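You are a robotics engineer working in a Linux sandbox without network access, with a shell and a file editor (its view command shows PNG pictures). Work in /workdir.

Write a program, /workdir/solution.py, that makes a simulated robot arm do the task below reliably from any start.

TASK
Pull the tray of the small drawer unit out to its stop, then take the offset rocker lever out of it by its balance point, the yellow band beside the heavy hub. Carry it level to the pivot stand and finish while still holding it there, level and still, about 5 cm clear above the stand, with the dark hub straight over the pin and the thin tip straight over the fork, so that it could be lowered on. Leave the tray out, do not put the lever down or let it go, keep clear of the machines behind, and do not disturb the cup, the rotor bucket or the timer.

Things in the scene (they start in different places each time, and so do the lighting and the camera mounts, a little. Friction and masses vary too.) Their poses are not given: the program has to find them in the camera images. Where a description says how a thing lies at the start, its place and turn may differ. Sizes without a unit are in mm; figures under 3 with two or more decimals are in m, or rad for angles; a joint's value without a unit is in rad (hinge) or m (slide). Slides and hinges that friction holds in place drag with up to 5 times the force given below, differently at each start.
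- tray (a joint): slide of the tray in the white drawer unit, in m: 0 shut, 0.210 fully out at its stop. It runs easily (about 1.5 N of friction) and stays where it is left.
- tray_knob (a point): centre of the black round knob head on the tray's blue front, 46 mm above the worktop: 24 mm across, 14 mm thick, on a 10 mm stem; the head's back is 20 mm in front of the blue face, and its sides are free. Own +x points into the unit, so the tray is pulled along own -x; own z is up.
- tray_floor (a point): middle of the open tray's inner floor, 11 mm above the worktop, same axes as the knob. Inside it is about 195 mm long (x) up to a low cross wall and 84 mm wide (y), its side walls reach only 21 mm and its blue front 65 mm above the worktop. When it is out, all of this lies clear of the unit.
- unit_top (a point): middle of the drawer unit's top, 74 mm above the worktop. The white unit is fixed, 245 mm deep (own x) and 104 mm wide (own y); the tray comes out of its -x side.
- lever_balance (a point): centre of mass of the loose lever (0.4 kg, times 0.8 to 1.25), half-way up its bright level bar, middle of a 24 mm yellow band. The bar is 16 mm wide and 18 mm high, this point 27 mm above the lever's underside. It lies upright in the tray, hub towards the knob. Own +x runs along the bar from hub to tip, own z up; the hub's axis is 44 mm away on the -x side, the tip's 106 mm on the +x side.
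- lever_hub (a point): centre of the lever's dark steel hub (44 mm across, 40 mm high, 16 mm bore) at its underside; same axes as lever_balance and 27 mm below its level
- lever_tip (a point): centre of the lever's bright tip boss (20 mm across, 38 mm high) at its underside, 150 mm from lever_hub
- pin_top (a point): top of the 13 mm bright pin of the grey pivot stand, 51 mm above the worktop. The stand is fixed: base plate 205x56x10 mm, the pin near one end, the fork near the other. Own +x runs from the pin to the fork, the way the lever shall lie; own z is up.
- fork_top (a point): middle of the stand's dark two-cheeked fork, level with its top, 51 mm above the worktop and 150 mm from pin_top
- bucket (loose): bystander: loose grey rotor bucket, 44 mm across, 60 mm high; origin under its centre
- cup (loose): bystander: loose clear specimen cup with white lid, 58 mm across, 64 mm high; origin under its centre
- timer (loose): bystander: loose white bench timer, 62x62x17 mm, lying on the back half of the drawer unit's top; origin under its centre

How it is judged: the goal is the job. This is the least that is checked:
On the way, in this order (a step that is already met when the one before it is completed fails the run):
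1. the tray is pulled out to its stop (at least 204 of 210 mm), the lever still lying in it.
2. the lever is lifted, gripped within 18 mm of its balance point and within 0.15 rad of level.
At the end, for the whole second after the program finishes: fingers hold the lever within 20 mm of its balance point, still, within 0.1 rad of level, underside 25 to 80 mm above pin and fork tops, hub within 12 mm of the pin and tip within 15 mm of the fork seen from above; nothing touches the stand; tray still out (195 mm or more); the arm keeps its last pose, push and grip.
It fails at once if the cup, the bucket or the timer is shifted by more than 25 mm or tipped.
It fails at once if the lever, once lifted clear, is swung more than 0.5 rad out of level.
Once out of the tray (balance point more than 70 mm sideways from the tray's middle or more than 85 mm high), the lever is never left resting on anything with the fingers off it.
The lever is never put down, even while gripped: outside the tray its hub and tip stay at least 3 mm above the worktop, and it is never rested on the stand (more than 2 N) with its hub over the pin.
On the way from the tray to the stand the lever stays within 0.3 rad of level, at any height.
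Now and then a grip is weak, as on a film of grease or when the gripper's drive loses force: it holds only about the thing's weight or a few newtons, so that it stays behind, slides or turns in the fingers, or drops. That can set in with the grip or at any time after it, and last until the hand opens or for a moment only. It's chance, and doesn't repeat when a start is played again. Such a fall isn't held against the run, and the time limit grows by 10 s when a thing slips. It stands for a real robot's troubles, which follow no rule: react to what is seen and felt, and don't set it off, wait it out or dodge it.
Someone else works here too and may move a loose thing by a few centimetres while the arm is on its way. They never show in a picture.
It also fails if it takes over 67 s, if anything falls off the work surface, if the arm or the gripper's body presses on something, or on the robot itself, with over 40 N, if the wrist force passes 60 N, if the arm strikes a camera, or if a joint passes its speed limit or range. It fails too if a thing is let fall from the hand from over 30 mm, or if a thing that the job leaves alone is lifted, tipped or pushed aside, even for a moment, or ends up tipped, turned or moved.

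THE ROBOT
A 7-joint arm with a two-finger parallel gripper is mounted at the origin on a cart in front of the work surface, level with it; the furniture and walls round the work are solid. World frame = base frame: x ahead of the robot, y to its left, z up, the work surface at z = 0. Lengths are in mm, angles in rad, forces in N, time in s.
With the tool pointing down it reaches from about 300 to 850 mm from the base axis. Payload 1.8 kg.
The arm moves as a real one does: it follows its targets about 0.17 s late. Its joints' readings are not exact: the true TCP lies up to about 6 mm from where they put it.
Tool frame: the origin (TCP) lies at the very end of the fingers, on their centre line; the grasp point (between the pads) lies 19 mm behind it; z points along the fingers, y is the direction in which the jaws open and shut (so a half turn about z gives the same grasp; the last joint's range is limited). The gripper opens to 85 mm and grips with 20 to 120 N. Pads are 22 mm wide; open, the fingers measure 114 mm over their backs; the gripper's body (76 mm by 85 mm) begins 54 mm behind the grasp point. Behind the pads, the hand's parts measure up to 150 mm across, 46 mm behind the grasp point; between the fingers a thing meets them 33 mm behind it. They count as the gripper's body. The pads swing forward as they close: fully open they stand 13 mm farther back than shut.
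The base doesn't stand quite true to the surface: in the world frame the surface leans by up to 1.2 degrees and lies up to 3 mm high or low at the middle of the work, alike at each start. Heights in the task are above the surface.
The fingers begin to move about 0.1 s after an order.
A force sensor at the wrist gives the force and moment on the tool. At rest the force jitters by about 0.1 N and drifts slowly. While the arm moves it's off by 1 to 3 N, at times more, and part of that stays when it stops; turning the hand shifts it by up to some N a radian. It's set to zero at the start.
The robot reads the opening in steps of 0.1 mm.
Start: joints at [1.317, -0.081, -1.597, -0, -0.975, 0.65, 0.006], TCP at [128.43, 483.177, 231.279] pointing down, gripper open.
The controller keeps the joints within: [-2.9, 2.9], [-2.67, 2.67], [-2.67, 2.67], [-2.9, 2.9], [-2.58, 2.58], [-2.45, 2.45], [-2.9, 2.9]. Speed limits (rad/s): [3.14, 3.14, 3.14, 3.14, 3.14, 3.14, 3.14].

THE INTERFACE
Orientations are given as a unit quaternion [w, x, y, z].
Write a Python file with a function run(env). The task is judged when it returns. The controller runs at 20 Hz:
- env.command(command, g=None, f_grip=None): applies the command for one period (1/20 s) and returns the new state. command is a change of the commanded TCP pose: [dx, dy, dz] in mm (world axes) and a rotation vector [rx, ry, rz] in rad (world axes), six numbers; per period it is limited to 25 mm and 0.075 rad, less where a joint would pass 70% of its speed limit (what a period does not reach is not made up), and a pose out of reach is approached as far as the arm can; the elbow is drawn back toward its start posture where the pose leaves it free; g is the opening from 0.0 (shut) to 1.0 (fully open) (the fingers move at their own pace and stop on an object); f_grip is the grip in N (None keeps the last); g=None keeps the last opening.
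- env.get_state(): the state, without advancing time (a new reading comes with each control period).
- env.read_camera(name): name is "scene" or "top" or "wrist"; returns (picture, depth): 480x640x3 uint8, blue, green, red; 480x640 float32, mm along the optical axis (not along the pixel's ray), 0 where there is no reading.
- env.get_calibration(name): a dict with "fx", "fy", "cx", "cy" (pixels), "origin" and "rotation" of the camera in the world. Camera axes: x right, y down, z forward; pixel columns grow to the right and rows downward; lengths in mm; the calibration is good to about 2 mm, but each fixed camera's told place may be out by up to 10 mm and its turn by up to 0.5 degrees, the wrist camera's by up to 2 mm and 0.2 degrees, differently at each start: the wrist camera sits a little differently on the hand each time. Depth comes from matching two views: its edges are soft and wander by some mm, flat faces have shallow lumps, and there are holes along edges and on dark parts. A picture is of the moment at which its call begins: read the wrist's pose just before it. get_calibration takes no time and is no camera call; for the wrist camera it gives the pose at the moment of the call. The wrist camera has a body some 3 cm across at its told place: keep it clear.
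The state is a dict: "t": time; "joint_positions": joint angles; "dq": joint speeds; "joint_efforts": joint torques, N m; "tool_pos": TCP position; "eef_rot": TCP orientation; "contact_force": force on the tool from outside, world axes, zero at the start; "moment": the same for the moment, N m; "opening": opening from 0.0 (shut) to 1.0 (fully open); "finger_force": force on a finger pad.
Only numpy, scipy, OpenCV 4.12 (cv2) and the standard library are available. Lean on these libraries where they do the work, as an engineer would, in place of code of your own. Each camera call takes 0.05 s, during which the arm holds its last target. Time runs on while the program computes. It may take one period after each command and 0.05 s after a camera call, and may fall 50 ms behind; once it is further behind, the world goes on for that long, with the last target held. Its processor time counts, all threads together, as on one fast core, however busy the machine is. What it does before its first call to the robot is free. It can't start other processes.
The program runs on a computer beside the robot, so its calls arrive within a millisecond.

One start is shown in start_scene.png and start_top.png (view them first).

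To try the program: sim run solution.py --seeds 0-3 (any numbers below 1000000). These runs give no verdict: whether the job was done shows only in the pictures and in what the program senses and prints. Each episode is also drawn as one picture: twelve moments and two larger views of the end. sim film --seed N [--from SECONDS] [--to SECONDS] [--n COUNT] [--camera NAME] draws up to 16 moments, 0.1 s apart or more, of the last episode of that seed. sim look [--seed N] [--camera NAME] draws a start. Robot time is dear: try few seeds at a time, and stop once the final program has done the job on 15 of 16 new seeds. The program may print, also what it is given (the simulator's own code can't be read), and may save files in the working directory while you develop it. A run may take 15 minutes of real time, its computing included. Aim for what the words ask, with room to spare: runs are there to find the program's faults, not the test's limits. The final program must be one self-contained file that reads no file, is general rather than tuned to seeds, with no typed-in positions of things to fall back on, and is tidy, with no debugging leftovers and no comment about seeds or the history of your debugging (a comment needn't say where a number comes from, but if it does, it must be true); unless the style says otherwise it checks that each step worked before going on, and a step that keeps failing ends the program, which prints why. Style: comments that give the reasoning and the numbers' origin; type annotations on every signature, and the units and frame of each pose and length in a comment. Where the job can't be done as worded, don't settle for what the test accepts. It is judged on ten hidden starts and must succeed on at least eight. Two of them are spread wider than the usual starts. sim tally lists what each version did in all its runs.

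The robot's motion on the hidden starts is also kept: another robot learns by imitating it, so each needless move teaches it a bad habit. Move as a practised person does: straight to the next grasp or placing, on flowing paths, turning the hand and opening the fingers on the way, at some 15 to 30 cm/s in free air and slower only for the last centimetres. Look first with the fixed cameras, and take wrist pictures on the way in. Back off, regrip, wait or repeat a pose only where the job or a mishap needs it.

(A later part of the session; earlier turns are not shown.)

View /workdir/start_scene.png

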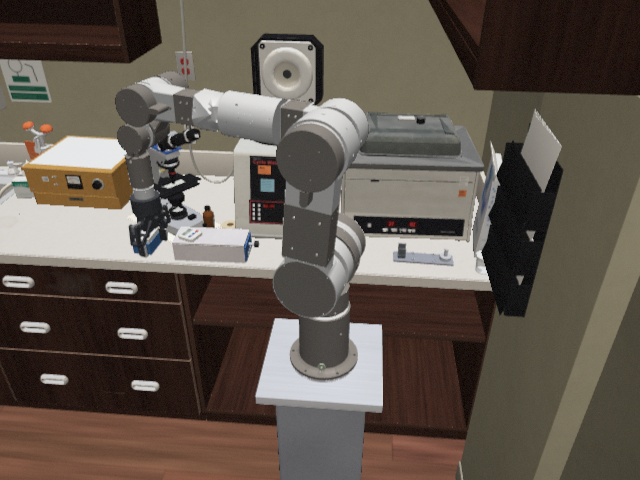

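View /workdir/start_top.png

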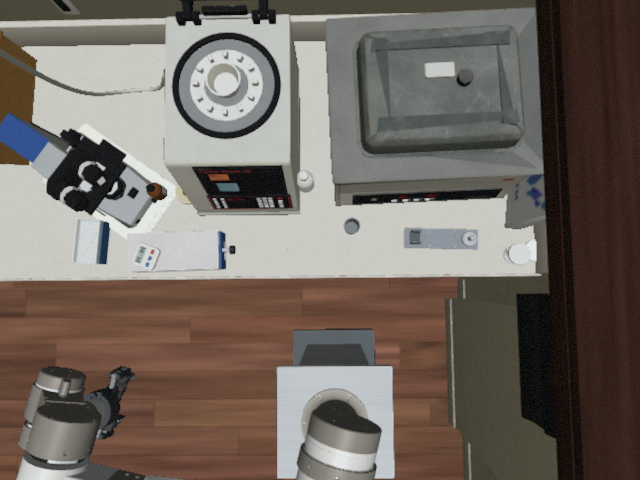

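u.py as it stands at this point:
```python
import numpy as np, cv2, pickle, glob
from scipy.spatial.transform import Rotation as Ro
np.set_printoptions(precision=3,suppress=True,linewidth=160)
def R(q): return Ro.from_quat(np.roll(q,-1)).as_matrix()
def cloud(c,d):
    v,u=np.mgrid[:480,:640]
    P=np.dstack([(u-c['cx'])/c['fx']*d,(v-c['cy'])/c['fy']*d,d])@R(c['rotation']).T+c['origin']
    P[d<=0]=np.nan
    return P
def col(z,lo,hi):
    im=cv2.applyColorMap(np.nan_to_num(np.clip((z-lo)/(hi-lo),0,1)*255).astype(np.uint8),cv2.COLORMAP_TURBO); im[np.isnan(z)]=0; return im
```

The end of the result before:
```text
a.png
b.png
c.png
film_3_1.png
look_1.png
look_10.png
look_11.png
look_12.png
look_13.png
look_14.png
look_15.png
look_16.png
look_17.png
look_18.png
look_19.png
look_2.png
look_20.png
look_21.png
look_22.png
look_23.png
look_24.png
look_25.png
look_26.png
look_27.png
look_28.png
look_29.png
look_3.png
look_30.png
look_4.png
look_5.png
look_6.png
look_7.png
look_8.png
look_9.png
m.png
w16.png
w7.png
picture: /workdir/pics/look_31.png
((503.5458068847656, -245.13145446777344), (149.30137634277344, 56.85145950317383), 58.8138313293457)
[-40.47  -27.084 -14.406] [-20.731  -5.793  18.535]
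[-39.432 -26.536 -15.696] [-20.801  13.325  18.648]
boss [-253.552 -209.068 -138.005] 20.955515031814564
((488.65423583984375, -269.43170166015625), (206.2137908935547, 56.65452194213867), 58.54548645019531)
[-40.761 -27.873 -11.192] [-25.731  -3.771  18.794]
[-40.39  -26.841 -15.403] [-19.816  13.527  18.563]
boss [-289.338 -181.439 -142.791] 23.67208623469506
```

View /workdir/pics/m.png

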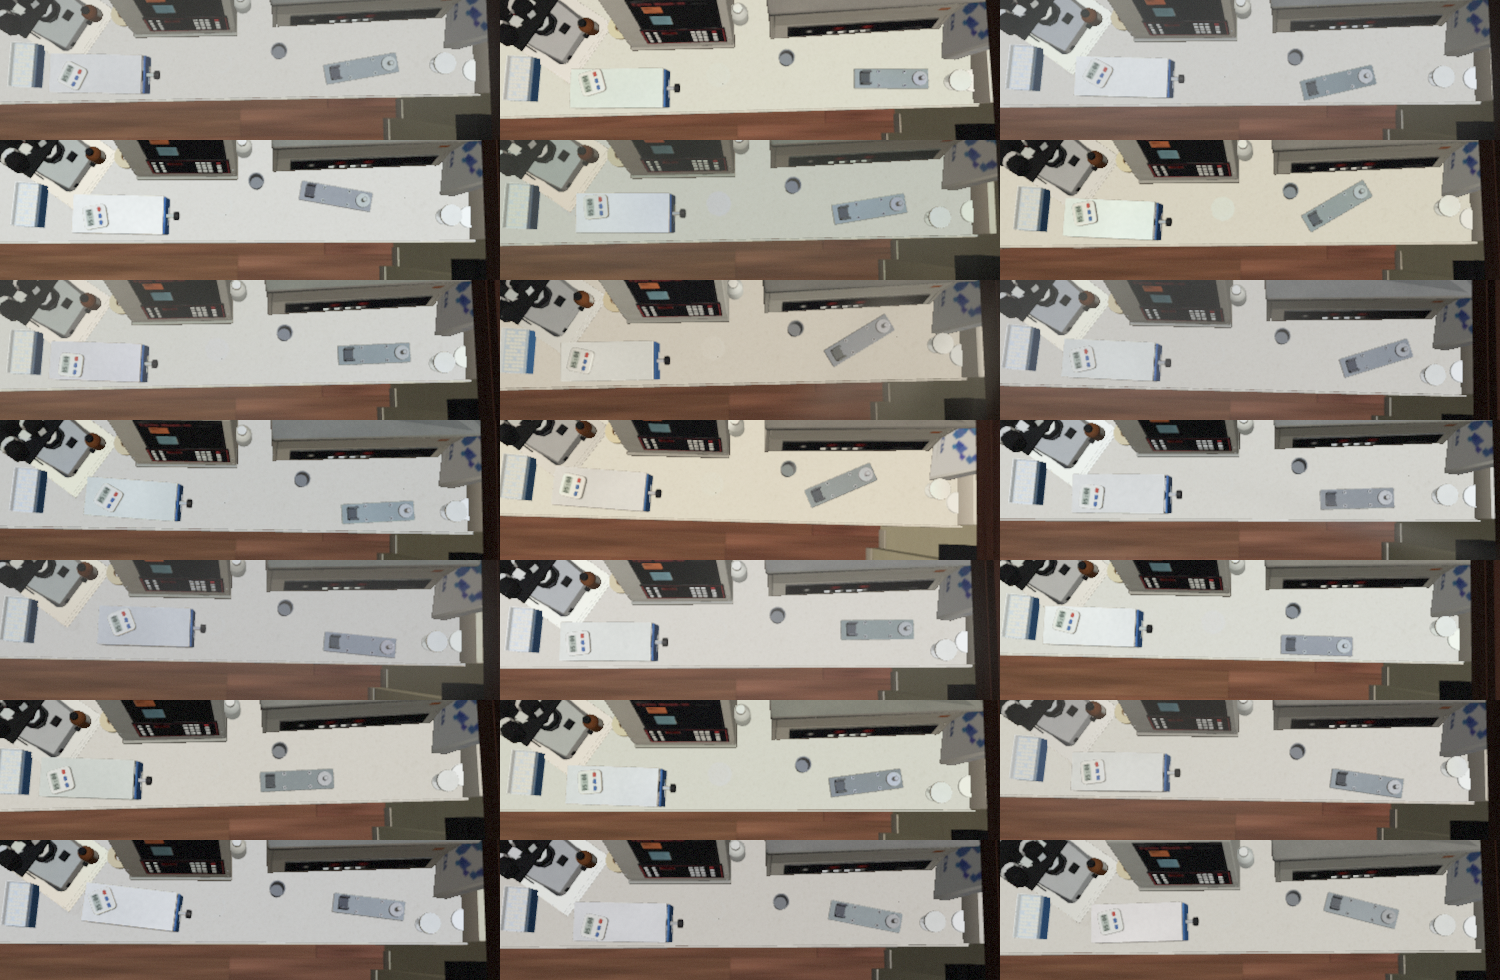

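```bash
cd /workdir; cat > solution.py <<'E'
"""Pull the tray out, pick the rocker lever up by its balance point and hold it over the stand.

The top camera finds the drawer unit and the stand to a centimetre or two. The wrist camera
refines each goal while the hand is on its way; since its pose comes from the same joint
readings as the TCP's, the arm's own error drops out.

Conventions: lengths in mm, angles in rad, forces in N, time in s. Positions are in the world
frame unless a comment names another. A "height" is measured up from the worktop.
"""
from __future__ import annotations

from dataclasses import dataclass
from typing import Any, Callable

import cv2
import numpy as np
from scipy.optimize import least_squares
from scipy.spatial.transform import Rotation

Array = np.ndarray
Pose = np.ndarray  # of the hand, world: TCP x, y, z (mm), yaw of tool x, tilt about x, y (rad)

# Sizes from the task description, mm.
UNIT_SIZE = (245.0, 104.0)
UNIT_HEIGHT = 74.0
TRAY_TRAVEL = 210.0
TRAY_FRONT_HEIGHT = 65.0
TRAY_FLOOR_HEIGHT = 11.0
KNOB_HEIGHT = 46.0
KNOB_WIDTH = 24.0
BAR_WIDTH = 16.0
BAR_TOP = 9.0  # above the balance point
HUB_TOP = 13.0  # above the balance point
UNDERSIDE = 27.0  # below the balance point
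HUB_X, TIP_X = -44.0, 106.0  # lever frame
HUB_RADIUS = 22.0
BAND_LENGTH = 24.0
PLATE_SIZE = (205.0, 56.0)
PLATE_HEIGHT = 10.0
PIN_HEIGHT = 51.0
FINAL_GAP = 50.0
FULL_OPENING = 85.0

# Measured in wrist pictures, mm.
KNOB_SHUT_X = -156.0  # unit frame: the knob's centre with the tray shut
PIN_X = -75.0  # plate frame: pin and fork lie evenly about the plate's middle

# Grasps.
APPROACH_OPENING = 42.0  # mm: 9 spare each side of the knob, and the fingers fit in the tray
KNOB_DEPTH = 17.0  # mm of TCP below the knob's centre: the knob sits about mid-pad
BAR_DEPTH = 16.0  # mm of TCP below the balance point: the tips stay above the tray's side walls
KNOB_GRIP = 40.0  # N, several times the tray's worst drag of 7.5 N
LEVER_GRIP = 80.0  # N, so that the short pads also keep the 5 N lever from pitching
MAX_GRIP = 120.0  # N

# Motion.
PERIOD = 0.05  # s
CRUISE = 270.0  # mm/s
ACCEL = 700.0  # mm/s^2, far below what would make the lever skid in the tray
TURN_RATE = 1.3  # rad/s, inside the controller's 1.5
LAG_GAIN = 0.378  # per period: two such first-order stages fit the arm's recorded lag
LAST_JOINT_RANGE = 2.8  # rad, 0.1 inside the controller's limit
BUMP_FORCE = 15.0  # N, well above the sensor's error in motion, well below the 40 N limit
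ATTEMPTS = 4


class Setback(Exception):
    """A step did not work; it may be tried again."""


class Failure(Exception):
    """The job cannot be finished."""


# --------------------------------------------------------------------------------- geometry

@dataclass
class Frame:
    """A rigid pose: origin in mm and axes, in the world unless said otherwise."""

    origin: Array
    axes: Rotation

    def at(self, x: float, y: float = 0.0, z: float = 0.0) -> Array:
        """The point (x, y, z) mm of this frame, in the parent frame."""
        return self.origin + self.axes.apply([x, y, z])

    def local(self, points: Array) -> Array:
        """Points (mm, parent frame) in this frame."""
        return self.axes.apply(points - self.origin, inverse=True)

    @property
    def yaw(self) -> float:
        """Heading of the x axis seen from above, rad."""
        x_axis = self.axes.apply([1.0, 0.0, 0.0])
        return float(np.arctan2(x_axis[1], x_axis[0]))


@dataclass
class Worktop:
    """The plane z = a x + b y + c, world, mm."""

    abc: Array

    def height(self, points: Array) -> Array:
        """Height of world points above the worktop, mm."""
        a, b, c = map(float, self.abc)
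        return points[..., 2] - a * points[..., 0] - b * points[..., 1] - c

    def frame(self, xy: Array, yaw: float, height: float = 0.0) -> Frame:
        """A frame parallel to the worktop, `height` mm above it at world `xy` (mm)."""
        a, b, c = self.abc
        origin = np.array([xy[0], xy[1], a * xy[0] + b * xy[1] + c + height])
        return Frame(origin, Rotation.from_rotvec([b, -a, 0.0]) * Rotation.from_euler("z", yaw))


POINT_DOWN = Rotation.from_euler("x", np.pi)


def from_quaternion(wxyz: Array) -> Rotation:
    return Rotation.from_quat(np.roll(wxyz, -1))


def wrap(angle: float) -> float:
    return (angle + np.pi) % (2 * np.pi) - np.pi


def hand_axes(pose: Pose) -> Rotation:
    tilt = Rotation.from_rotvec([pose[4], pose[5], 0.0])
    return tilt * Rotation.from_euler("z", pose[3]) * POINT_DOWN


def hand_pose(tool: Frame, near_yaw: float) -> Pose:
    """The Pose of a tool frame (world), with its yaw within half a turn of `near_yaw`."""
    up = tool.axes.apply([0.0, 0.0, -1.0])
    tilt = np.cross([0.0, 0.0, 1.0], up) / np.sinc(np.arccos(min(up[2], 1.0)) / np.pi)
    yaw = Frame(tool.origin, Rotation.from_rotvec(-tilt) * tool.axes).yaw
    return np.array([*tool.origin, near_yaw + wrap(yaw - near_yaw), tilt[0], tilt[1]])


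def rounded_path(corners: list[Array], radius: float) -> Array:
    """Points about 1 mm apart along a polyline (mm, world), each corner cut by a parabola
    that leaves the straight at most `radius` mm before it."""
    points = [corners[0]]
    t = np.linspace(0.0, 1.0, 200)[:, None]
    for before, corner, after in zip(corners, corners[1:], corners[2:]):
        ends = []
        for other in (before, after):
            length = max(float(np.linalg.norm(other - corner)), 1e-6)
            is_path_end = other is corners[0] or other is corners[-1]
            share = min(radius / length, 1.0 if is_path_end else 0.5)
            ends.append(corner + share * (other - corner))
        points.extend((1 - t) ** 2 * ends[0] + 2 * t * (1 - t) * corner + t ** 2 * ends[1])
    dense = np.array(points + [corners[-1]])
    arc = np.r_[0.0, np.cumsum(np.linalg.norm(np.diff(dense, axis=0), axis=1))]
    even = np.linspace(0.0, arc[-1], max(int(arc[-1]) + 1, 3))
    return np.column_stack([np.interp(even, arc, dense[:, k]) for k in range(3)])


def speed_limits(path: Array, top_speed: float) -> Array:
    """Speed (mm/s) allowed at each point of a path: slower in bends and on the last 5 cm."""
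    bend = np.r_[0.0, np.linalg.norm(np.diff(path, 2, axis=0), axis=1), 0.0]  # 1/mm
    left = np.arange(len(path))[::-1]  # mm
    limit = np.minimum(np.sqrt(1.5 * ACCEL / np.maximum(bend, 1e-6)), 25.0 + 4.0 * left)
    limit = np.minimum(limit, top_speed)
    for i in range(len(path) - 2, -1, -1):
        limit[i] = min(limit[i], np.sqrt(limit[i + 1] ** 2 + 2 * ACCEL))
    return limit


# ------------------------------------------------------------------------------- perception

@dataclass
class View:
    """One picture as an image of 3-D points."""

    colour: Array  # blue, green, red
    points: Array  # mm, world; NaN where depth is missing
    eye: Array  # the camera's place, mm, world
    tool: Frame  # the hand at the moment of the picture, world

    @property
    def grey(self) -> Array:
        return cv2.cvtColor(self.colour, cv2.COLOR_BGR2GRAY)

    @property
    def yellow(self) -> Array:
        """Mask of strong yellow; the worktop turns only a pale yellow in warm light."""
        hsv = cv2.cvtColor(self.colour, cv2.COLOR_BGR2HSV)
        return cv2.inRange(hsv, (17, 100, 90), (38, 255, 255)) > 0


def take_view(env: Any, camera: str) -> View:
    """Half the pixels each way (about 1 mm apart at the wrist) keep the work within a period."""
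    stride = 2 if camera == "wrist" else 1
    state, calibration = env.get_state(), env.get_calibration(camera)
    colour, depth = env.read_camera(camera)
    rows, columns = np.mgrid[0:depth.shape[0]:stride, 0:depth.shape[1]:stride]
    z = depth[::stride, ::stride]
    z = np.where(z > 0, z, np.nan)
    in_camera = np.dstack([(columns - calibration["cx"]) / calibration["fx"] * z,
                           (rows - calibration["cy"]) / calibration["fy"] * z, z])
    eye = np.asarray(calibration["origin"], float)
    to_world = np.c_[from_quaternion(calibration["rotation"]).as_matrix(), eye]
    return View(np.ascontiguousarray(colour[::stride, ::stride]),
                cv2.transform(in_camera.astype(np.float32), to_world), eye,
                Frame(np.asarray(state["tool_pos"], float), from_quaternion(state["eef_rot"])))


def fit_worktop(view: View, guess: Worktop, reach: float, noise: float) -> Worktop:
    """Refit the plane to the commonest level within `reach` mm of the guess. `noise` (mm) is
    how far a worktop point may lie off it. Too little worktop in view keeps the guess."""
    points = view.points[::3, ::3].reshape(-1, 3).astype(float)
    points = points[np.abs(guess.height(points)) < reach]
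    if len(points) < 400:
        return guess
    heights = guess.height(points)
    counts, edges = np.histogram(heights, np.arange(-reach, reach + 1, noise))
    inside = np.abs(heights - edges[counts.argmax()] - noise / 2) < 1.5 * noise
    rows = np.c_[points[:, :2], np.ones(len(points))]
    for _ in range(5):
        plane = Worktop(np.linalg.lstsq(rows[inside], points[inside, 2], rcond=None)[0])
        inside = np.abs(plane.height(points)) < noise
    plausible = np.hypot(*plane.abc[:2]) < 0.04  # 1.2 degrees of lean plus the camera's error
    return plane if plausible else guess


def search_rectangle(view: View, evidence: Array, size: tuple[float, float],
                     name: str) -> tuple[Array, float]:
    """Centre (mm, world xy) and yaw (rad, up to half a turn) of the rectangle of `size` mm with
    the most evidence inside and the least in a rim round it. Evidence runs from -1 to 1."""
    cell, rim, reach = 4.0, 14.0, 850.0  # mm; the search covers the arm's reach ahead of it
    known = np.isfinite(view.points[..., 0])
    xy = view.points[known][:, :2]
    grid = {"bins": (int(reach / cell), int(2 * reach / cell)),
            "range": ((0, int(reach / cell) * cell), (-reach, reach))}
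    total = np.histogram2d(*xy.T, weights=evidence[known], **grid)[0]
    plan = (total / np.maximum(np.histogram2d(*xy.T, **grid)[0], 1)).astype(np.float32)
    half = int((np.hypot(*size) / 2 + rim) / cell)
    dx, dy = np.mgrid[-half:half + 1, -half:half + 1] * cell
    best = (-np.inf, np.zeros(2), 0.0)
    for yaw in np.radians(np.arange(0, 180, 3)):
        outside = np.maximum(np.abs(dx * np.cos(yaw) + dy * np.sin(yaw)) - size[0] / 2,
                             np.abs(dy * np.cos(yaw) - dx * np.sin(yaw)) - size[1] / 2)
        body, edge = outside < 0, (outside >= 0) & (outside < rim)
        template = (body / body.sum() - edge / edge.sum()).astype(np.float32)
        _, score, _, (j, i) = cv2.minMaxLoc(cv2.matchTemplate(plan, template, cv2.TM_CCORR))
        if score > best[0]:
            best = (score, (np.array([i, j]) + half + 0.5) * cell - [0.0, reach], float(yaw))
    if best[0] < 0.8:  # a perfect match scores 2
        raise Failure(f"the {name} is not in the top picture")
    return best[1], best[2]


def survey(view: View) -> tuple[Worktop, Frame, Frame]:
    """Worktop, drawer unit and stand plate from the top picture. The two frames (world) lie on
    the worktop under the things' middles, with the task's axes."""
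    worktop = fit_worktop(view, Worktop(np.zeros(3)), reach=35.0, noise=6.0)
    height, grey = worktop.height(view.points), view.grey
    bare = np.abs(height) < 8

    def ends(xy: Array, yaw: float, offset: float, radius: float) -> list[Array]:
        """Masks of the discs `offset` mm ahead of and behind `xy` (mm, world)."""
        step = offset * np.array([np.cos(yaw), np.sin(yaw)])
        return [np.linalg.norm(view.points[..., :2] - centre, axis=2) < radius
                for centre in (xy + step, xy - step)]

    # The white unit shows by its height, and the timer marks its back half.
    raised = (height > UNIT_HEIGHT - 12) & (height < UNIT_HEIGHT + 26)
    xy, yaw = search_rectangle(view, raised - 1.0 * (height < 45), UNIT_SIZE, "drawer unit")
    ahead, behind = ((height[end] > UNIT_HEIGHT + 9).sum() for end in ends(xy, yaw, 65.0, 55.0))
    unit = worktop.frame(xy, yaw if ahead > behind else yaw + np.pi)

    # The flat plate shows better by being darker than the worktop; the fork is darker still.
    darker = np.clip((0.88 - grey / np.median(grey[bare])) / 0.06, -1.0, 1.0)
    low = (height > -10) & (height < PIN_HEIGHT + 5)
    xy, yaw = search_rectangle(view, darker * low, PLATE_SIZE, "pivot stand")
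    ahead, behind = (grey[end].mean() for end in ends(xy, yaw, -PIN_X, 16.0))
    return worktop, unit, worktop.frame(xy, yaw if ahead < behind else yaw + np.pi)


def fit_rectangle(view: View, worktop: Worktop, guess: Frame, size: tuple[float, float],
                  top: float) -> Frame | None:
    """Refine the frame (world) of a flat-topped box, `size` mm and `top` mm high, from whatever
    part of its outline a wrist picture shows. None if too little shows."""
    height = worktop.height(view.points)
    known = np.isfinite(height)
    upper = (height > top - 5).astype(np.uint8)
    lower = (known & (upper == 0)).astype(np.uint8)
    # Edges near anything taller belong to the hand, the lever or a neighbour.
    near_taller = cv2.dilate((height > top + 6).astype(np.uint8), np.ones((7, 7), np.uint8))
    near_lower = cv2.dilate(lower, np.ones((3, 3), np.uint8))
    outline = guess.local(view.points[(upper & near_lower & ~near_taller) > 0])[:, :2]
    half = np.array(size) / 2
    outline = outline[np.abs((np.abs(outline) - half).max(axis=1)) < 25]
    if len(outline) < 50:
        return None

    def beyond(change: Array) -> Array:
        """How far (mm) each point lies beyond the ends and the sides of the changed box."""
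        c, s = np.cos(change[2]), np.sin(change[2])
        return np.abs((outline - change[:2]) @ np.array([[c, -s], [s, c]])) - half

    def misfit(change: Array) -> Array:
        # The weak pull to the guess settles what the visible edges leave open.
        return np.r_[beyond(change).max(axis=1), change * [0.2, 0.2, 20.0]]

    change = np.zeros(3)
    for scale in (8.0, 1.5):  # mm: first catch the edges, then shed the outliers
        change = least_squares(misfit, change, loss="cauchy", f_scale=scale,
                               x_scale=[1.0, 1.0, 0.01], max_nfev=12, xtol=1e-3).x
    on_end, on_side = (np.abs(beyond(change)) < 2).sum(axis=0)
    if on_end < 8 or on_side < 40:
        return None
    return worktop.frame(guess.at(change[0], change[1])[:2], guess.yaw + change[2])


def find_knob(view: View, worktop: Worktop, unit: Frame, near_x: float) -> Array | None:
    """The knob's centre (x, y in mm, unit frame) from the crown of its head, looked for within
    25 mm of `near_x`. The crown is higher than the stem and lower than the tray's front."""
    crown = np.abs(worktop.height(view.points) - (KNOB_HEIGHT + 10)) < 3.5
    crown = cv2.morphologyEx(crown.astype(np.uint8), cv2.MORPH_OPEN, np.ones((3, 3), np.uint8))
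    points = unit.local(view.points[crown > 0])[:, :2]
    points = points[(np.abs(points[:, 0] - near_x) < 25) & (np.abs(points[:, 1]) < 16)]
    if len(points) < 40:
        return None
    points = points[points[:, 0] < np.percentile(points[:, 0], 5) + 19]  # not the tray's front
    low, high = np.percentile(points, [2, 98], axis=0)
    whole = np.all(high - low > 10)  # else a finger hides part of it
    return (low + high) / 2 if whole else None


def top_profile(x: Array) -> Array:
    """Height (mm) of the lever's top above its balance point at `x` mm, lever frame."""
    return np.where(np.abs(x - HUB_X) < HUB_RADIUS, HUB_TOP, BAR_TOP)


def fit_top(points: Array) -> tuple[float, float] | None:
    """Rise at x = 0 (mm) and slope of the lever's top, from points (mm) in a frame near the
    lever's own. The median of slopes between far-apart pairs ignores edges and the bore."""
    x = points[:, 0]
    rise = points[:, 2] - top_profile(x)
    usable = ((np.abs(points[:, 1]) < 5) & (x > HUB_X - 19) & (x < TIP_X - 13)
              & (np.abs(x - HUB_X) > 10) & (np.abs(rise) < 20 + 0.45 * np.abs(x)))
    if usable.sum() < 40:
        return None
    order = np.argsort(x[usable])
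    x, rise = x[usable][order], rise[usable][order]
    n = len(x) // 2
    slope = float(np.median((rise[-n:] - rise[:n]) / np.maximum(x[-n:] - x[:n], 1.0)))
    offset = float(np.median(rise - slope * x))
    straight = np.mean(np.abs(rise - offset - slope * x) < 2.5) > 0.6
    return (offset, slope) if straight else None


def find_lever(view: View, near: Array) -> Frame | None:
    """Frame (world) at the balance point of the lever lying with its band wholly in view.
    Of several yellow patches the one nearest to `near` (mm, world) is taken."""
    count, labels = cv2.connectedComponents(view.yellow.astype(np.uint8))
    known = np.isfinite(view.points[..., 0])
    sizes = np.bincount(labels[known], minlength=count)
    patches = [view.points[(labels == k) & known] for k in range(1, count) if sizes[k] > 40]
    patches = [p for p in patches if np.ptp(np.percentile(p, [5, 95], axis=0), axis=0).max() < 34]
    if not patches:
        return None
    band = min(patches, key=lambda p: np.linalg.norm(p.mean(axis=0) - near)).astype(float)
    # Depth is soft at the edges: put every pixel where its ray meets the level of the band's top.
    level = np.percentile(band[:, 2], 65)
    band = view.eye + (band - view.eye) * ((level - view.eye[2]) / (band[:, 2:] - view.eye[2]))
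    centre = band.mean(axis=0) - [0.0, 0.0, BAR_TOP]

    # Heading: where the lever's outline covers the most high and the fewest low points.
    cloud = view.points[known] - centre
    cloud = cloud[(np.hypot(cloud[:, 0], cloud[:, 1]) < TIP_X + 10) & (cloud[:, 2] < 45)]
    sample = cloud[::max(len(cloud) // 3000, 1)].astype(np.float32)
    yaws = np.radians(np.arange(0, 360, 2, dtype=np.float32))[:, None]
    x = sample[:, 0] * np.cos(yaws) + sample[:, 1] * np.sin(yaws)
    y = sample[:, 1] * np.cos(yaws) - sample[:, 0] * np.sin(yaws)
    covered = (((np.abs(y) < BAR_WIDTH / 2) & (x > HUB_X))
               | ((x - HUB_X) ** 2 + y ** 2 < HUB_RADIUS ** 2))
    votes = np.where(sample[:, 2] > -4, 1, -1).astype(np.int32)
    yaw = float(yaws[(covered * votes).sum(axis=1).argmax(), 0])
    lever = Frame(centre, Rotation.from_euler("z", yaw))

    low, high = np.percentile(lever.local(band), [2, 98], axis=0)
    top = fit_top(lever.local(cloud + centre))
    if top is None or high[0] - low[0] < BAND_LENGTH - 5:
        return None
    middle = (low + high) / 2
    return Frame(lever.at(middle[0], middle[1], top[0]),
                 lever.axes * Rotation.from_euler("y", -np.arctan(top[1])))


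def find_held_lever(view: View, grasp: Frame) -> Frame | None:
    """The gripped lever's frame in the tool frame, given the intended one, `grasp`. The pads fix
    its yaw and roll; it can still sit off along the bar, slide down or pitch."""
    intended = Frame(view.tool.at(*grasp.origin), view.tool.axes * grasp.axes)
    known = np.isfinite(view.points[..., 0])
    points, yellow = intended.local(view.points[known]), view.yellow[known]
    side = np.sign(intended.local(view.eye)[0])  # the end of the lever that the camera sees
    clear = (side * points[:, 0] > 14) & (np.abs(points[:, 1]) < 14)  # ahead of the pads
    top = fit_top(points[clear])
    if top is None:
        return None
    on_top = np.abs(points[:, 2] - top[0] - top[1] * points[:, 0] - BAR_TOP) < 3
    band = points[yellow & on_top & (np.abs(points[:, 1]) < 14)]
    if len(band) < 15:
        return None
    pitch = float(np.arctan(top[1]))
    band_end = side * np.percentile(side * band[:, 0], 98)
    x = band_end - side * BAND_LENGTH / 2 * np.cos(pitch) + BAR_TOP * np.sin(pitch)
    y = np.percentile(band[side * (band_end - band[:, 0]) < 6, 1], [3, 97]).mean()
    return Frame(grasp.at(x, y, top[0] + top[1] * x),
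                 grasp.axes * Rotation.from_euler("y", -pitch))


# ----------------------------------------------------------------------------------- motion

class Arm:
    """Absolute pose control on top of the controller's relative commands."""

    def __init__(self, env: Any) -> None:
        self.env = env
        self.state = env.get_state()
        self.target: Pose = hand_pose(self.tool, 0.0)  # where the hand was last told to be
        self.sent: Pose = self.target.copy()  # estimate of the controller's commanded pose
        self.lagged = [self.target.copy(), self.target.copy()]  # the lag model's two stages
        self.velocity = np.zeros(3)  # of the target, mm/s, world
        self.jaws = FULL_OPENING  # ordered opening, mm
        self.grip = KNOB_GRIP  # ordered grip, N

    @property
    def tool(self) -> Frame:
        return Frame(np.asarray(self.state["tool_pos"], float),
                     from_quaternion(self.state["eef_rot"]))

    @property
    def pose(self) -> Pose:
        return hand_pose(self.tool, self.target[3])

    @property
    def force(self) -> Array:
        """Force on the tool, N, world."""
        return np.asarray(self.state["contact_force"], float)

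    @property
    def opening(self) -> float:
        """Gap between the pads, mm."""
        return float(self.state["opening"]) * FULL_OPENING

    def step(self, target: Pose, free: bool = True) -> None:
        """Command one period. The commanded pose cannot be read, so while the hand is `free` of
        contact its estimate is trimmed by how far the arm strays from the lag model."""
        change = target - self.sent
        change /= max(1.0, np.linalg.norm(change[:3]) / 24.0, np.linalg.norm(change[3:]) / 0.072)
        before, self.sent = self.sent, self.sent + change
        turn = (hand_axes(self.sent) * hand_axes(before).inv()).as_rotvec()
        then = self.state["t"]
        self.state = self.env.command(np.r_[change[:3], turn], g=self.jaws / FULL_OPENING,
                                      f_grip=self.grip)
        self.velocity = (target[:3] - self.target[:3]) / PERIOD
        self.target = target.copy()
        held = max(round((self.state["t"] - then) / PERIOD) - 1, 0)  # periods spent on pictures
        for order in [before] * held + [self.sent]:
            self.lagged[0] += LAG_GAIN * (order - self.lagged[0])
            self.lagged[1] += LAG_GAIN * (self.lagged[0] - self.lagged[1])
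        if free:
            trim = 0.1 * (self.pose - self.lagged[1])
            for estimate in (self.sent, *self.lagged):
                estimate += trim

    def brake(self) -> None:
        """Come to rest from whatever speed the hand has."""
        while (speed := float(np.linalg.norm(self.velocity))) > 2 * ACCEL * PERIOD:
            move = self.velocity * (1 - 2 * ACCEL * PERIOD / speed) * PERIOD
            self.step(self.target + np.r_[move, 0.0, 0.0, 0.0])

    def glide(self, via: list[Array], goal: Pose, watch: Callable[[float], Pose] | None = None,
              radius: float = 40.0, lead_in: float = 0.0, lead_out: float = 0.0) -> None:
        """Flow past the points `via` (mm, world) to `goal`, corners rounded by `radius` mm.

        `watch(mm left)` is called every period and returns the goal as now known; the path is
        shifted smoothly to follow it. The hand turns only between the first `lead_in` and the
        last `lead_out` mm, and does not enter the latter before it has caught up with the goal.
        """
        start, planned = self.target.copy(), goal.copy()
        path = rounded_path([start[:3], *via, goal[:3]], radius)
        length = len(path) - 1.0
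        lead_in = min(lead_in, length / 2)
        turning = max(length - lead_in - lead_out, length / 4)
        turn = max(float(np.linalg.norm(goal[3:] - start[3:])), 1e-6)
        limits = speed_limits(path, min(CRUISE, TURN_RATE * turning / (1.5 * turn)))
        marks = np.arange(len(path))
        shift, done, speed = np.zeros(6), 0.0, 0.0
        force_at_start, deadline = self.force, self.state["t"] + 10.0
        while True:
            if watch is not None:
                goal = watch(length - done)
            behind = goal - planned - shift
            off = max(np.linalg.norm(behind[:3]), 100 * np.linalg.norm(behind[3:]))  # mm
            if done >= length and off < 0.7 and np.linalg.norm(self.pose[:3] - goal[:3]) < 2.0:
                return
            shift += behind * min(0.35, 5.0 / max(off, 1e-6))
            allowed = np.interp(done + speed * PERIOD / 2, marks, limits)
            if off > 4.0 and lead_out > 0:
                room = max(length - lead_out - done, 0.0)
                allowed = min(allowed, np.sqrt(2 * ACCEL * room))
            speed = min(speed + ACCEL * PERIOD, allowed)
            done = min(done + speed * PERIOD, length)
            u = np.clip((done - lead_in) / turning, 0.0, 1.0)
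            angles = start[3:] + (planned[3:] - start[3:]) * u * u * (3 - 2 * u)
            place = [np.interp(done, marks, path[:, k]) for k in range(3)]
            self.step(np.r_[place, angles] + shift)
            if np.linalg.norm(self.force - force_at_start) > BUMP_FORCE + np.linalg.norm(force_at_start):
                self.step(self.pose, free=False)  # take the load off at once
                self.velocity = np.zeros(3)
                raise Setback("the hand bumped into something")
            if self.state["t"] > deadline:
                raise Setback("the arm does not reach its goal")

    def give_way(self, unloaded: Array, along: Array) -> Array:
        """Shift (mm, world) that eases the force above `unloaded` (N, world), except in the
        direction `along`. The first 3 N may be the sensor's error and are let be."""
        load = self.force - unloaded
        load -= along * (load @ along)
        return np.clip(0.04 * (load - np.clip(load, -3.0, 3.0)), -0.6, 0.6)

    def close(self, width: float, grip: float, name: str) -> None:
        """Grip a thing `width` mm wide with `grip` N, letting it centre the hand."""
        self.jaws, self.grip = 0.0, grip
        unloaded = self.force
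        for _ in range(30):
            before = self.opening
            self.step(self.target + np.r_[self.give_way(unloaded, np.zeros(3)), 0.0, 0.0, 0.0],
                      free=False)
            if abs(self.opening - before) < 0.25 and before < APPROACH_OPENING - 5:
                break
        if abs(self.opening - width) > 3.5:
            raise Setback(f"the fingers stopped at {self.opening:.1f} mm, not on the {name}")

    def release(self) -> None:
        """Open to the approach width; return as soon as the pads are clear of the knob or bar."""
        self.jaws = APPROACH_OPENING
        for _ in range(20):
            if self.opening > KNOB_WIDTH + 4:
                return
            self.step(self.target, free=False)


# -------------------------------------------------------------------------------------- job

class Job:
    """What is known of the scene, and the steps of the task."""

    def __init__(self, env: Any) -> None:
        self.env = env
        self.worktop, self.unit, self.plate = survey(take_view(env, "top"))
        self.arm = Arm(env)
        self.last_look = -np.inf  # s
        self.knob = np.array([KNOB_SHUT_X, 0.0])  # mm, unit frame
        self.lever = self.unit  # world; set once the tray is out
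        self.flip = self.choose_flip(self.unit)

    def choose_flip(self, thing: Frame) -> float:
        """0 or pi (rad): the turn of the hand against a thing's x axis. The smaller turn is taken,
        unless it would run the last joint out of range at the thing or over the stand."""
        def overrun(flip: float) -> tuple[float, float]:
            first = wrap(thing.yaw + flip - self.arm.target[3])
            second = first + wrap(self.plate.yaw - thing.yaw)
            # Pointing down, the last joint follows the base's swing less the hand's yaw.
            here = np.arctan2(self.arm.target[1], self.arm.target[0])
            joint = [self.arm.state["joint_positions"][6] + np.arctan2(p[1], p[0]) - here - turn
                     for p, turn in ((thing.origin, first), (self.over_stand().origin, second))]
            return max(np.abs(joint).max() - LAST_JOINT_RANGE, 0.0), abs(first)
        return min((0.0, np.pi), key=overrun)

    def grasp(self, depth: float) -> Frame:
        """A thing's frame in the tool frame when gripped `depth` mm behind the TCP."""
        return Frame(np.array([0.0, 0.0, -depth]),
                     (Rotation.from_euler("z", self.flip) * POINT_DOWN).inv())

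    def pose_for(self, thing: Frame, in_tool: Frame) -> Pose:
        """The hand pose at which `in_tool` (tool frame) coincides with `thing` (world)."""
        axes = thing.axes * in_tool.axes.inv()
        return hand_pose(Frame(thing.origin - axes.apply(in_tool.origin), axes), self.arm.target[3])

    def look(self, interval: float) -> View | None:
        """A wrist picture, unless the last is under `interval` s old: each costs a period."""
        if self.arm.state["t"] - self.last_look < interval - PERIOD / 2:
            return None
        self.last_look = self.arm.state["t"]
        return take_view(self.env, "wrist")

    def reach_down(self, goal: Pose, clear_z: float, watch: Callable[[float], Pose]) -> None:
        """Go to a grasp from above, crossing at world z `clear_z` (mm) or higher."""
        here = self.arm.target[:3]
        via = [np.r_[goal[:2], clear_z]]
        rise = max(clear_z - here[2], 0.0)
        if rise > 10:
            via.insert(0, np.r_[here[:2], clear_z])
        self.arm.jaws = APPROACH_OPENING
        self.arm.glide(via, goal, watch, lead_in=rise, lead_out=45.0)

    # Tray.

    def knob_pose(self) -> Pose:
        knob = self.worktop.frame(self.unit.at(*self.knob)[:2], self.unit.yaw, KNOB_HEIGHT)
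        return self.pose_for(knob, self.grasp(KNOB_DEPTH))

    def reach_knob(self, first: bool) -> None:
        """Bring the open fingers round the knob. On the `first` visit the unit is measured too."""
        seen = False

        def watch(left: float) -> Pose:
            nonlocal seen
            tips = self.worktop.height(self.arm.tool.origin)
            # Any lower, the fingertips could be taken for the knob.
            if left < 200 and tips > TRAY_FRONT_HEIGHT and (view := self.look(0.2)):
                if first:
                    self.measure_unit(view)
                knob = find_knob(view, self.worktop, self.unit, self.knob[0])
                if knob is not None:
                    self.knob, seen = knob, True
            if left < 20 and not seen:
                raise Setback("the knob is not in the wrist pictures")
            return self.knob_pose()

        goal = self.knob_pose()
        self.reach_down(goal, goal[2] + 85.0, watch)

    def measure_unit(self, view: View) -> None:
        self.worktop = fit_worktop(view, self.worktop, reach=25.0, noise=2.0)
        unit = fit_rectangle(view, self.worktop, self.unit, UNIT_SIZE, UNIT_HEIGHT)
        if unit is not None:
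            # Most of the top camera's error is common to both things, so the stand moves along.
            self.plate.origin += unit.origin - self.unit.origin
            self.unit = unit

    def pull(self) -> None:
        """Draw the gripped knob along the slide until the stop is felt."""
        arm = self.arm
        out = self.unit.axes.apply([-1.0, 0.0, 0.0])
        start, origin, knob_x = arm.target.copy(), arm.tool.origin, self.knob[0]
        to_go = TRAY_TRAVEL - (KNOB_SHUT_X - knob_x)
        unloaded, drag = arm.force, []
        ordered, speed = 0.0, 0.0
        while ordered < to_go + 20:
            # Slow down to a creep that the lagging arm has reached before it meets the stop.
            left = max(to_go - 3.0 - ordered, 0.0)
            speed = min(speed + 0.7 * ACCEL * PERIOD, 200.0, 18.0 + 3.5 * left)
            ordered += speed * PERIOD
            start[:3] += arm.give_way(unloaded, out)
            arm.step(start + np.r_[ordered * out, 0.0, 0.0, 0.0], free=False)
            moved = float((arm.tool.origin - origin) @ out)
            if arm.opening < KNOB_WIDTH - 6:
                raise Setback("the knob slipped out of the fingers")
            self.knob[0] = max(knob_x - moved, KNOB_SHUT_X - TRAY_TRAVEL)
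            resistance = float((unloaded - arm.force) @ out)
            near_stop = moved > to_go - 6
            if not near_stop:
                drag.append(resistance)
            if resistance > (np.median(drag[-8:] or [5.0]) + 6.0 if near_stop else 25.0):
                arm.step(start + np.r_[(moved + 0.5) * out, 0.0, 0.0, 0.0], free=False)
                arm.velocity = np.zeros(3)
                if not near_stop:
                    raise Setback(f"the tray jams {to_go - moved:.0f} mm short of its stop")
                return
        raise Setback("the tray's stop was not felt")

    def open_tray(self) -> None:
        for attempt in range(ATTEMPTS):
            try:
                self.reach_knob(first=attempt == 0)
                self.arm.close(KNOB_WIDTH, KNOB_GRIP, "knob")
                self.pull()
                self.arm.release()
                return
            except Setback as setback:
                print(f"opening the tray: {setback}")
                self.arm.brake()
                self.arm.release()
        raise Failure("the tray could not be pulled out")

    # Lever.

    def reach_lever(self) -> None:
        """Bring the open fingers round the yellow band, watching it all the way in, since
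        someone may move the lever."""
        seen = False

        def watch(left: float) -> Pose:
            nonlocal seen
            tips = self.worktop.height(self.arm.tool.origin)
            if left > 8 and (seen or tips > 55) and (view := self.look(0.2)):
                lever = find_lever(view, self.lever.origin)
                if lever is not None:
                    jump = np.linalg.norm(lever.origin - self.lever.origin)
                    self.lever, seen = lever, True
                    if left < 35 and jump > 8:
                        raise Setback("the lever moved under the hand")
            if left < 35 and not seen:
                raise Setback("the lever is not in the wrist pictures")
            return self.pose_for(self.lever, self.grasp(BAR_DEPTH))

        clear = self.worktop.frame(self.lever.origin[:2], 0.0, TRAY_FRONT_HEIGHT + 18.0)
        self.reach_down(self.pose_for(self.lever, self.grasp(BAR_DEPTH)), clear.origin[2], watch)

    def over_stand(self) -> Frame:
        """Where the lever's balance point shall end, world."""
        origin = self.plate.at(PIN_X - HUB_X, 0.0, PIN_HEIGHT + FINAL_GAP + UNDERSIDE)
        return Frame(origin, self.plate.axes)

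    def carry(self) -> None:
        """Lift the gripped lever and bring it over the stand."""
        arm, grasp = self.arm, self.grasp(BAR_DEPTH)
        held = find_held_lever(take_view(self.env, "wrist"), grasp)
        if held is None or abs(held.origin[0]) > 7:
            raise Setback("the grip is not on the band")
        stand_seen = False

        def watch(left: float) -> Pose:
            nonlocal held, stand_seen
            if arm.opening < BAR_WIDTH - 5:
                raise Setback("the lever slipped out of the fingers")
            if view := self.look(0.25 if left < 150 else 0.4):
                held = find_held_lever(view, grasp) or held
                if left < 170:
                    self.worktop = fit_worktop(view, self.worktop, reach=15.0, noise=2.0)
                    plate = fit_rectangle(view, self.worktop, self.plate, PLATE_SIZE, PLATE_HEIGHT)
                    if plate is not None:
                        self.plate, stand_seen = plate, True
            return self.pose_for(self.over_stand(), held)

        goal = self.pose_for(self.over_stand(), held)
        rise = PIN_HEIGHT + FINAL_GAP + UNDERSIDE - self.worktop.height(self.lever.origin)
        lifted = arm.target[:3] + self.unit.axes.apply([0.0, 0.0, rise])
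        arm.glide([lifted], goal, watch, radius=28.0, lead_in=rise)
        if not stand_seen:
            raise Failure("the stand is not in the wrist pictures")
        for _ in range(6):
            arm.step(arm.target)

    def fetch_lever(self) -> None:
        guess = self.unit.at(self.knob[0] + 115.0)
        self.lever = self.worktop.frame(guess[:2], self.unit.yaw, TRAY_FLOOR_HEIGHT + UNDERSIDE)
        for _ in range(ATTEMPTS):
            try:
                self.reach_lever()
                self.arm.close(BAR_WIDTH, LEVER_GRIP, "lever's bar")
                self.carry()
                return
            except Setback as setback:
                print(f"fetching the lever: {setback}")
                self.arm.brake()
                self.arm.release()
        raise Failure("the lever could not be brought to the stand")


def run(env: Any) -> None:
    cv2.setNumThreads(1)  # the processor time of all threads counts
    try:
        job = Job(env)
        job.open_tray()
        job.fetch_lever()
        print("done: the lever is held over the stand")
    except Failure as failure:
        print(f"stopped: {failure}")
E
cat > off.py <<'E'
from u import *
import solution as S, time
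class FE:
    def __init__(s,f): s.f=f
    def get_state(s): return s.f[1]
    def get_calibration(s,n): return s.f[2]
    def read_camera(s,n): return s.f[3],s.f[4]
def V(f): return S.take_view(FE(f),f[0])
def load(k): return pickle.load(open(f'd/r_{k}.pkl','rb'))
def pf(f): return None if f is None else (f.origin.round(1),f.axes.as_euler('ZYX',degrees=True).round(1))
E
cat > t4.py <<'E'
from off import *
cv2.setNumThreads(1)
rows,fr=load(217718085)
t=time.process_time();w,u,p=S.survey(V(fr[0]));print(time.process_time()-t,w,pf(u),pf(p))
for i in range(3,17):
    t=time.process_time();v=V(fr[i]);w=S.fit_worktop(v,w,25,2)
    if i<10:
        r=S.fit_rectangle(v,w,u,S.UNIT_SIZE,74);u=r or u;print(i,pf(r),S.find_knob(v,w,u,-156),end=' ')
    else:
        r=S.fit_rectangle(v,w,p,S.PLATE_SIZE,10);p=r or p;print(i,pf(r),end=' ')
    print(time.process_time()-t)
E
python3 t4.py
```

```text
0.2994311759999999 Worktop(abc=array([-0.014,  0.02 ,  2.973])) (array([466. , 472. ,   5.9]), array([93. , -1.2,  0.7])) (array([ 486. , -252. ,   -8.7]), array([-120. ,    0.6,   -1.2]))
3 (array([472.4, 464.1,   7.1]), array([92.1, -0.7,  0. ])) None 0.014400065000000017
4 (array([473.3, 461.7,   6.2]), array([92.1, -0.6,  0.4])) [-156.337    1.677] 0.010696123000000002
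5 (array([472.7, 460.9,   6. ]), array([92.1, -0.6,  0.5])) None 0.011245774999999902
6 (array([472.8, 460.8,   5.8]), array([92.3, -0.6,  0.4])) [-155.312    0.234] 0.012108570000000096
7 (array([472.9, 461. ,   5.8]), array([92.3, -0.6,  0.5])) [-155.1      0.884] 0.0106701629999999
8 (array([472.8, 460.7,   5.8]), array([92.3, -0.6,  0.5])) [-155.152    0.661] 0.013368586000000127
9 (array([472.5, 460.5,   5.3]), array([92.3, -0.5,  0.5])) [-155.326    0.042] 0.014468474999999925
10 None 0.005719587999999831
11 None 0.005994224999999798
12 None 0.0035979079999999275
13 (array([ 489. , -270.2,   -3.5]), array([-121.2,    0. ,   -0.9])) 0.010701733999999963
14 (array([ 487.8, -270.3,   -3.8]), array([-122.1,    0. ,   -0.9])) 0.007994639000000081
15 (array([ 488.2, -270.5,   -4. ]), array([-121.6,    0. ,   -0.9])) 0.009959527000000135
16 (array([ 488.1, -270.6,   -4. ]), array([-121.5,    0. ,   -0.9])) 0.008230986000000051
```

```bash
cd /workdir; cat > t5.py <<'E'
from off import *
out=[]
F=[load(217718085)[1][0]]+[('top',o['s'])+o['top'] for o in (pickle.load(open(f,'rb')) for f in sorted(glob.glob('d/p_*')))]
for f in F:
    v=V(f);w,u,p=S.survey(v);L=p.local(v.points.reshape(-1,3));g=v.grey.ravel();h=w.height(v.points).ravel()
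    print(pf(p))
    print([ (x,int(np.mean(g[k])),int(np.percentile(g[k],20)),int(np.mean(h[k]))) for x in range(-100,101,10) for k in [(abs(L[:,0]-x)<5)&(abs(L[:,1])<20)&(h>-20)&(h<80)]])
E
python3 t5.py
```

```text
(array([ 486. , -252. ,   -8.7]), array([-120. ,    0.6,   -1.2]))
[(-100, 156, 146, 8), (-90, 123, 103, 20), (-80, 99, 81, 29), (-70, 100, 82, 26), (-60, 129, 114, 11), (-50, 148, 147, 7), (-40, 146, 146, 7), (-30, 147, 146, 6), (-20, 147, 146, 6), (-10, 147, 146, 6), (0, 147, 147, 7), (10, 148, 147, 8), (20, 149, 148, 9), (30, 148, 148, 11), (40, 150, 149, 11), (50, 148, 149, 13), (60, 161, 149, 22), (70, 159, 141, 29), (80, 170, 163, 24), (90, 166, 153, 14), (100, 167, 152, 3)]
(array([ 486. , -252. ,   -8.7]), array([-120. ,    0.6,   -1.2]))
[(-100, 156, 146, 8), (-90, 123, 103, 20), (-80, 99, 81, 29), (-70, 100, 82, 26), (-60, 129, 114, 11), (-50, 148, 147, 7), (-40, 146, 146, 7), (-30, 147, 146, 6), (-20, 147, 146, 6), (-10, 147, 146, 6), (0, 147, 147, 7), (10, 148, 147, 8), (20, 149, 148, 9), (30, 148, 148, 11), (40, 150, 149, 11), (50, 148, 149, 13), (60, 161, 149, 22), (70, 159, 141, 29), (80, 170, 163, 24), (90, 166, 153, 14), (100, 167, 152, 3)]
(array([ 506., -188.,    3.]), array([-78. ,   1. ,  -0.6]))
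[(-100, 181, 171, 7), (-90, 150, 116, 19), (-80, 108, 101, 32), (-70, 108, 102, 31), (-60, 141, 113, 22), (-50, 174, 173, 11), (-40, 171, 170, 11), (-30, 172, 172, 11), (-20, 173, 173, 10), (-10, 173, 172, 9), (0, 172, 171, 10), (10, 171, 171, 10), (20, 171, 170, 10), (30, 168, 168, 10), (40, 166, 166, 11), (50, 165, 166, 13), (60, 176, 160, 22), (70, 179, 165, 29), (80, 180, 172, 25), (90, 176, 165, 17), (100, 172, 164, 8)]
```

```bash
cd /workdir; python3 - <<'E'
s=open('solution.py').read()
s=s.replace("""    height, grey = worktop.height(view.points), view.grey
""","""    view.points[worktop.height(view.points) > 150] = np.nan  # a wall cabinet overhangs the work
    height, grey = worktop.height(view.points), view.grey
""").replace("KNOB_SHUT_X = -156.0","KNOB_SHUT_X = -155.5")
open('solution.py','w').write(s)
E
python3 t4.py | head -1; cat > go.sh <<'E'
cat solution.py ${2:-/dev/null} logwrap.py > dev.py; sim run dev.py --seeds $1
E
sh go.sh 1
```

```text
0.24965717099999996 Worktop(abc=array([-0.014,  0.02 ,  2.973])) (array([466. , 472. ,   5.9]), array([93. , -1.2,  0.7])) (array([ 486. , -252. ,   -8.7]), array([60. , -0.6,  1.2]))
seed 1: ran (13.12 s, 0.17 s of it while the program computed)
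  peaks (forces smoothed over 0.04 s; joint_speed as a share of its limit): {'wrist_N': 16.6, 'joint_speed': 0.26}
  printed:
    done: the lever is held over the stand
    log 218358969
seed 1 drawn, picture: /workdir/pics/film_4_1.png
1 run
```

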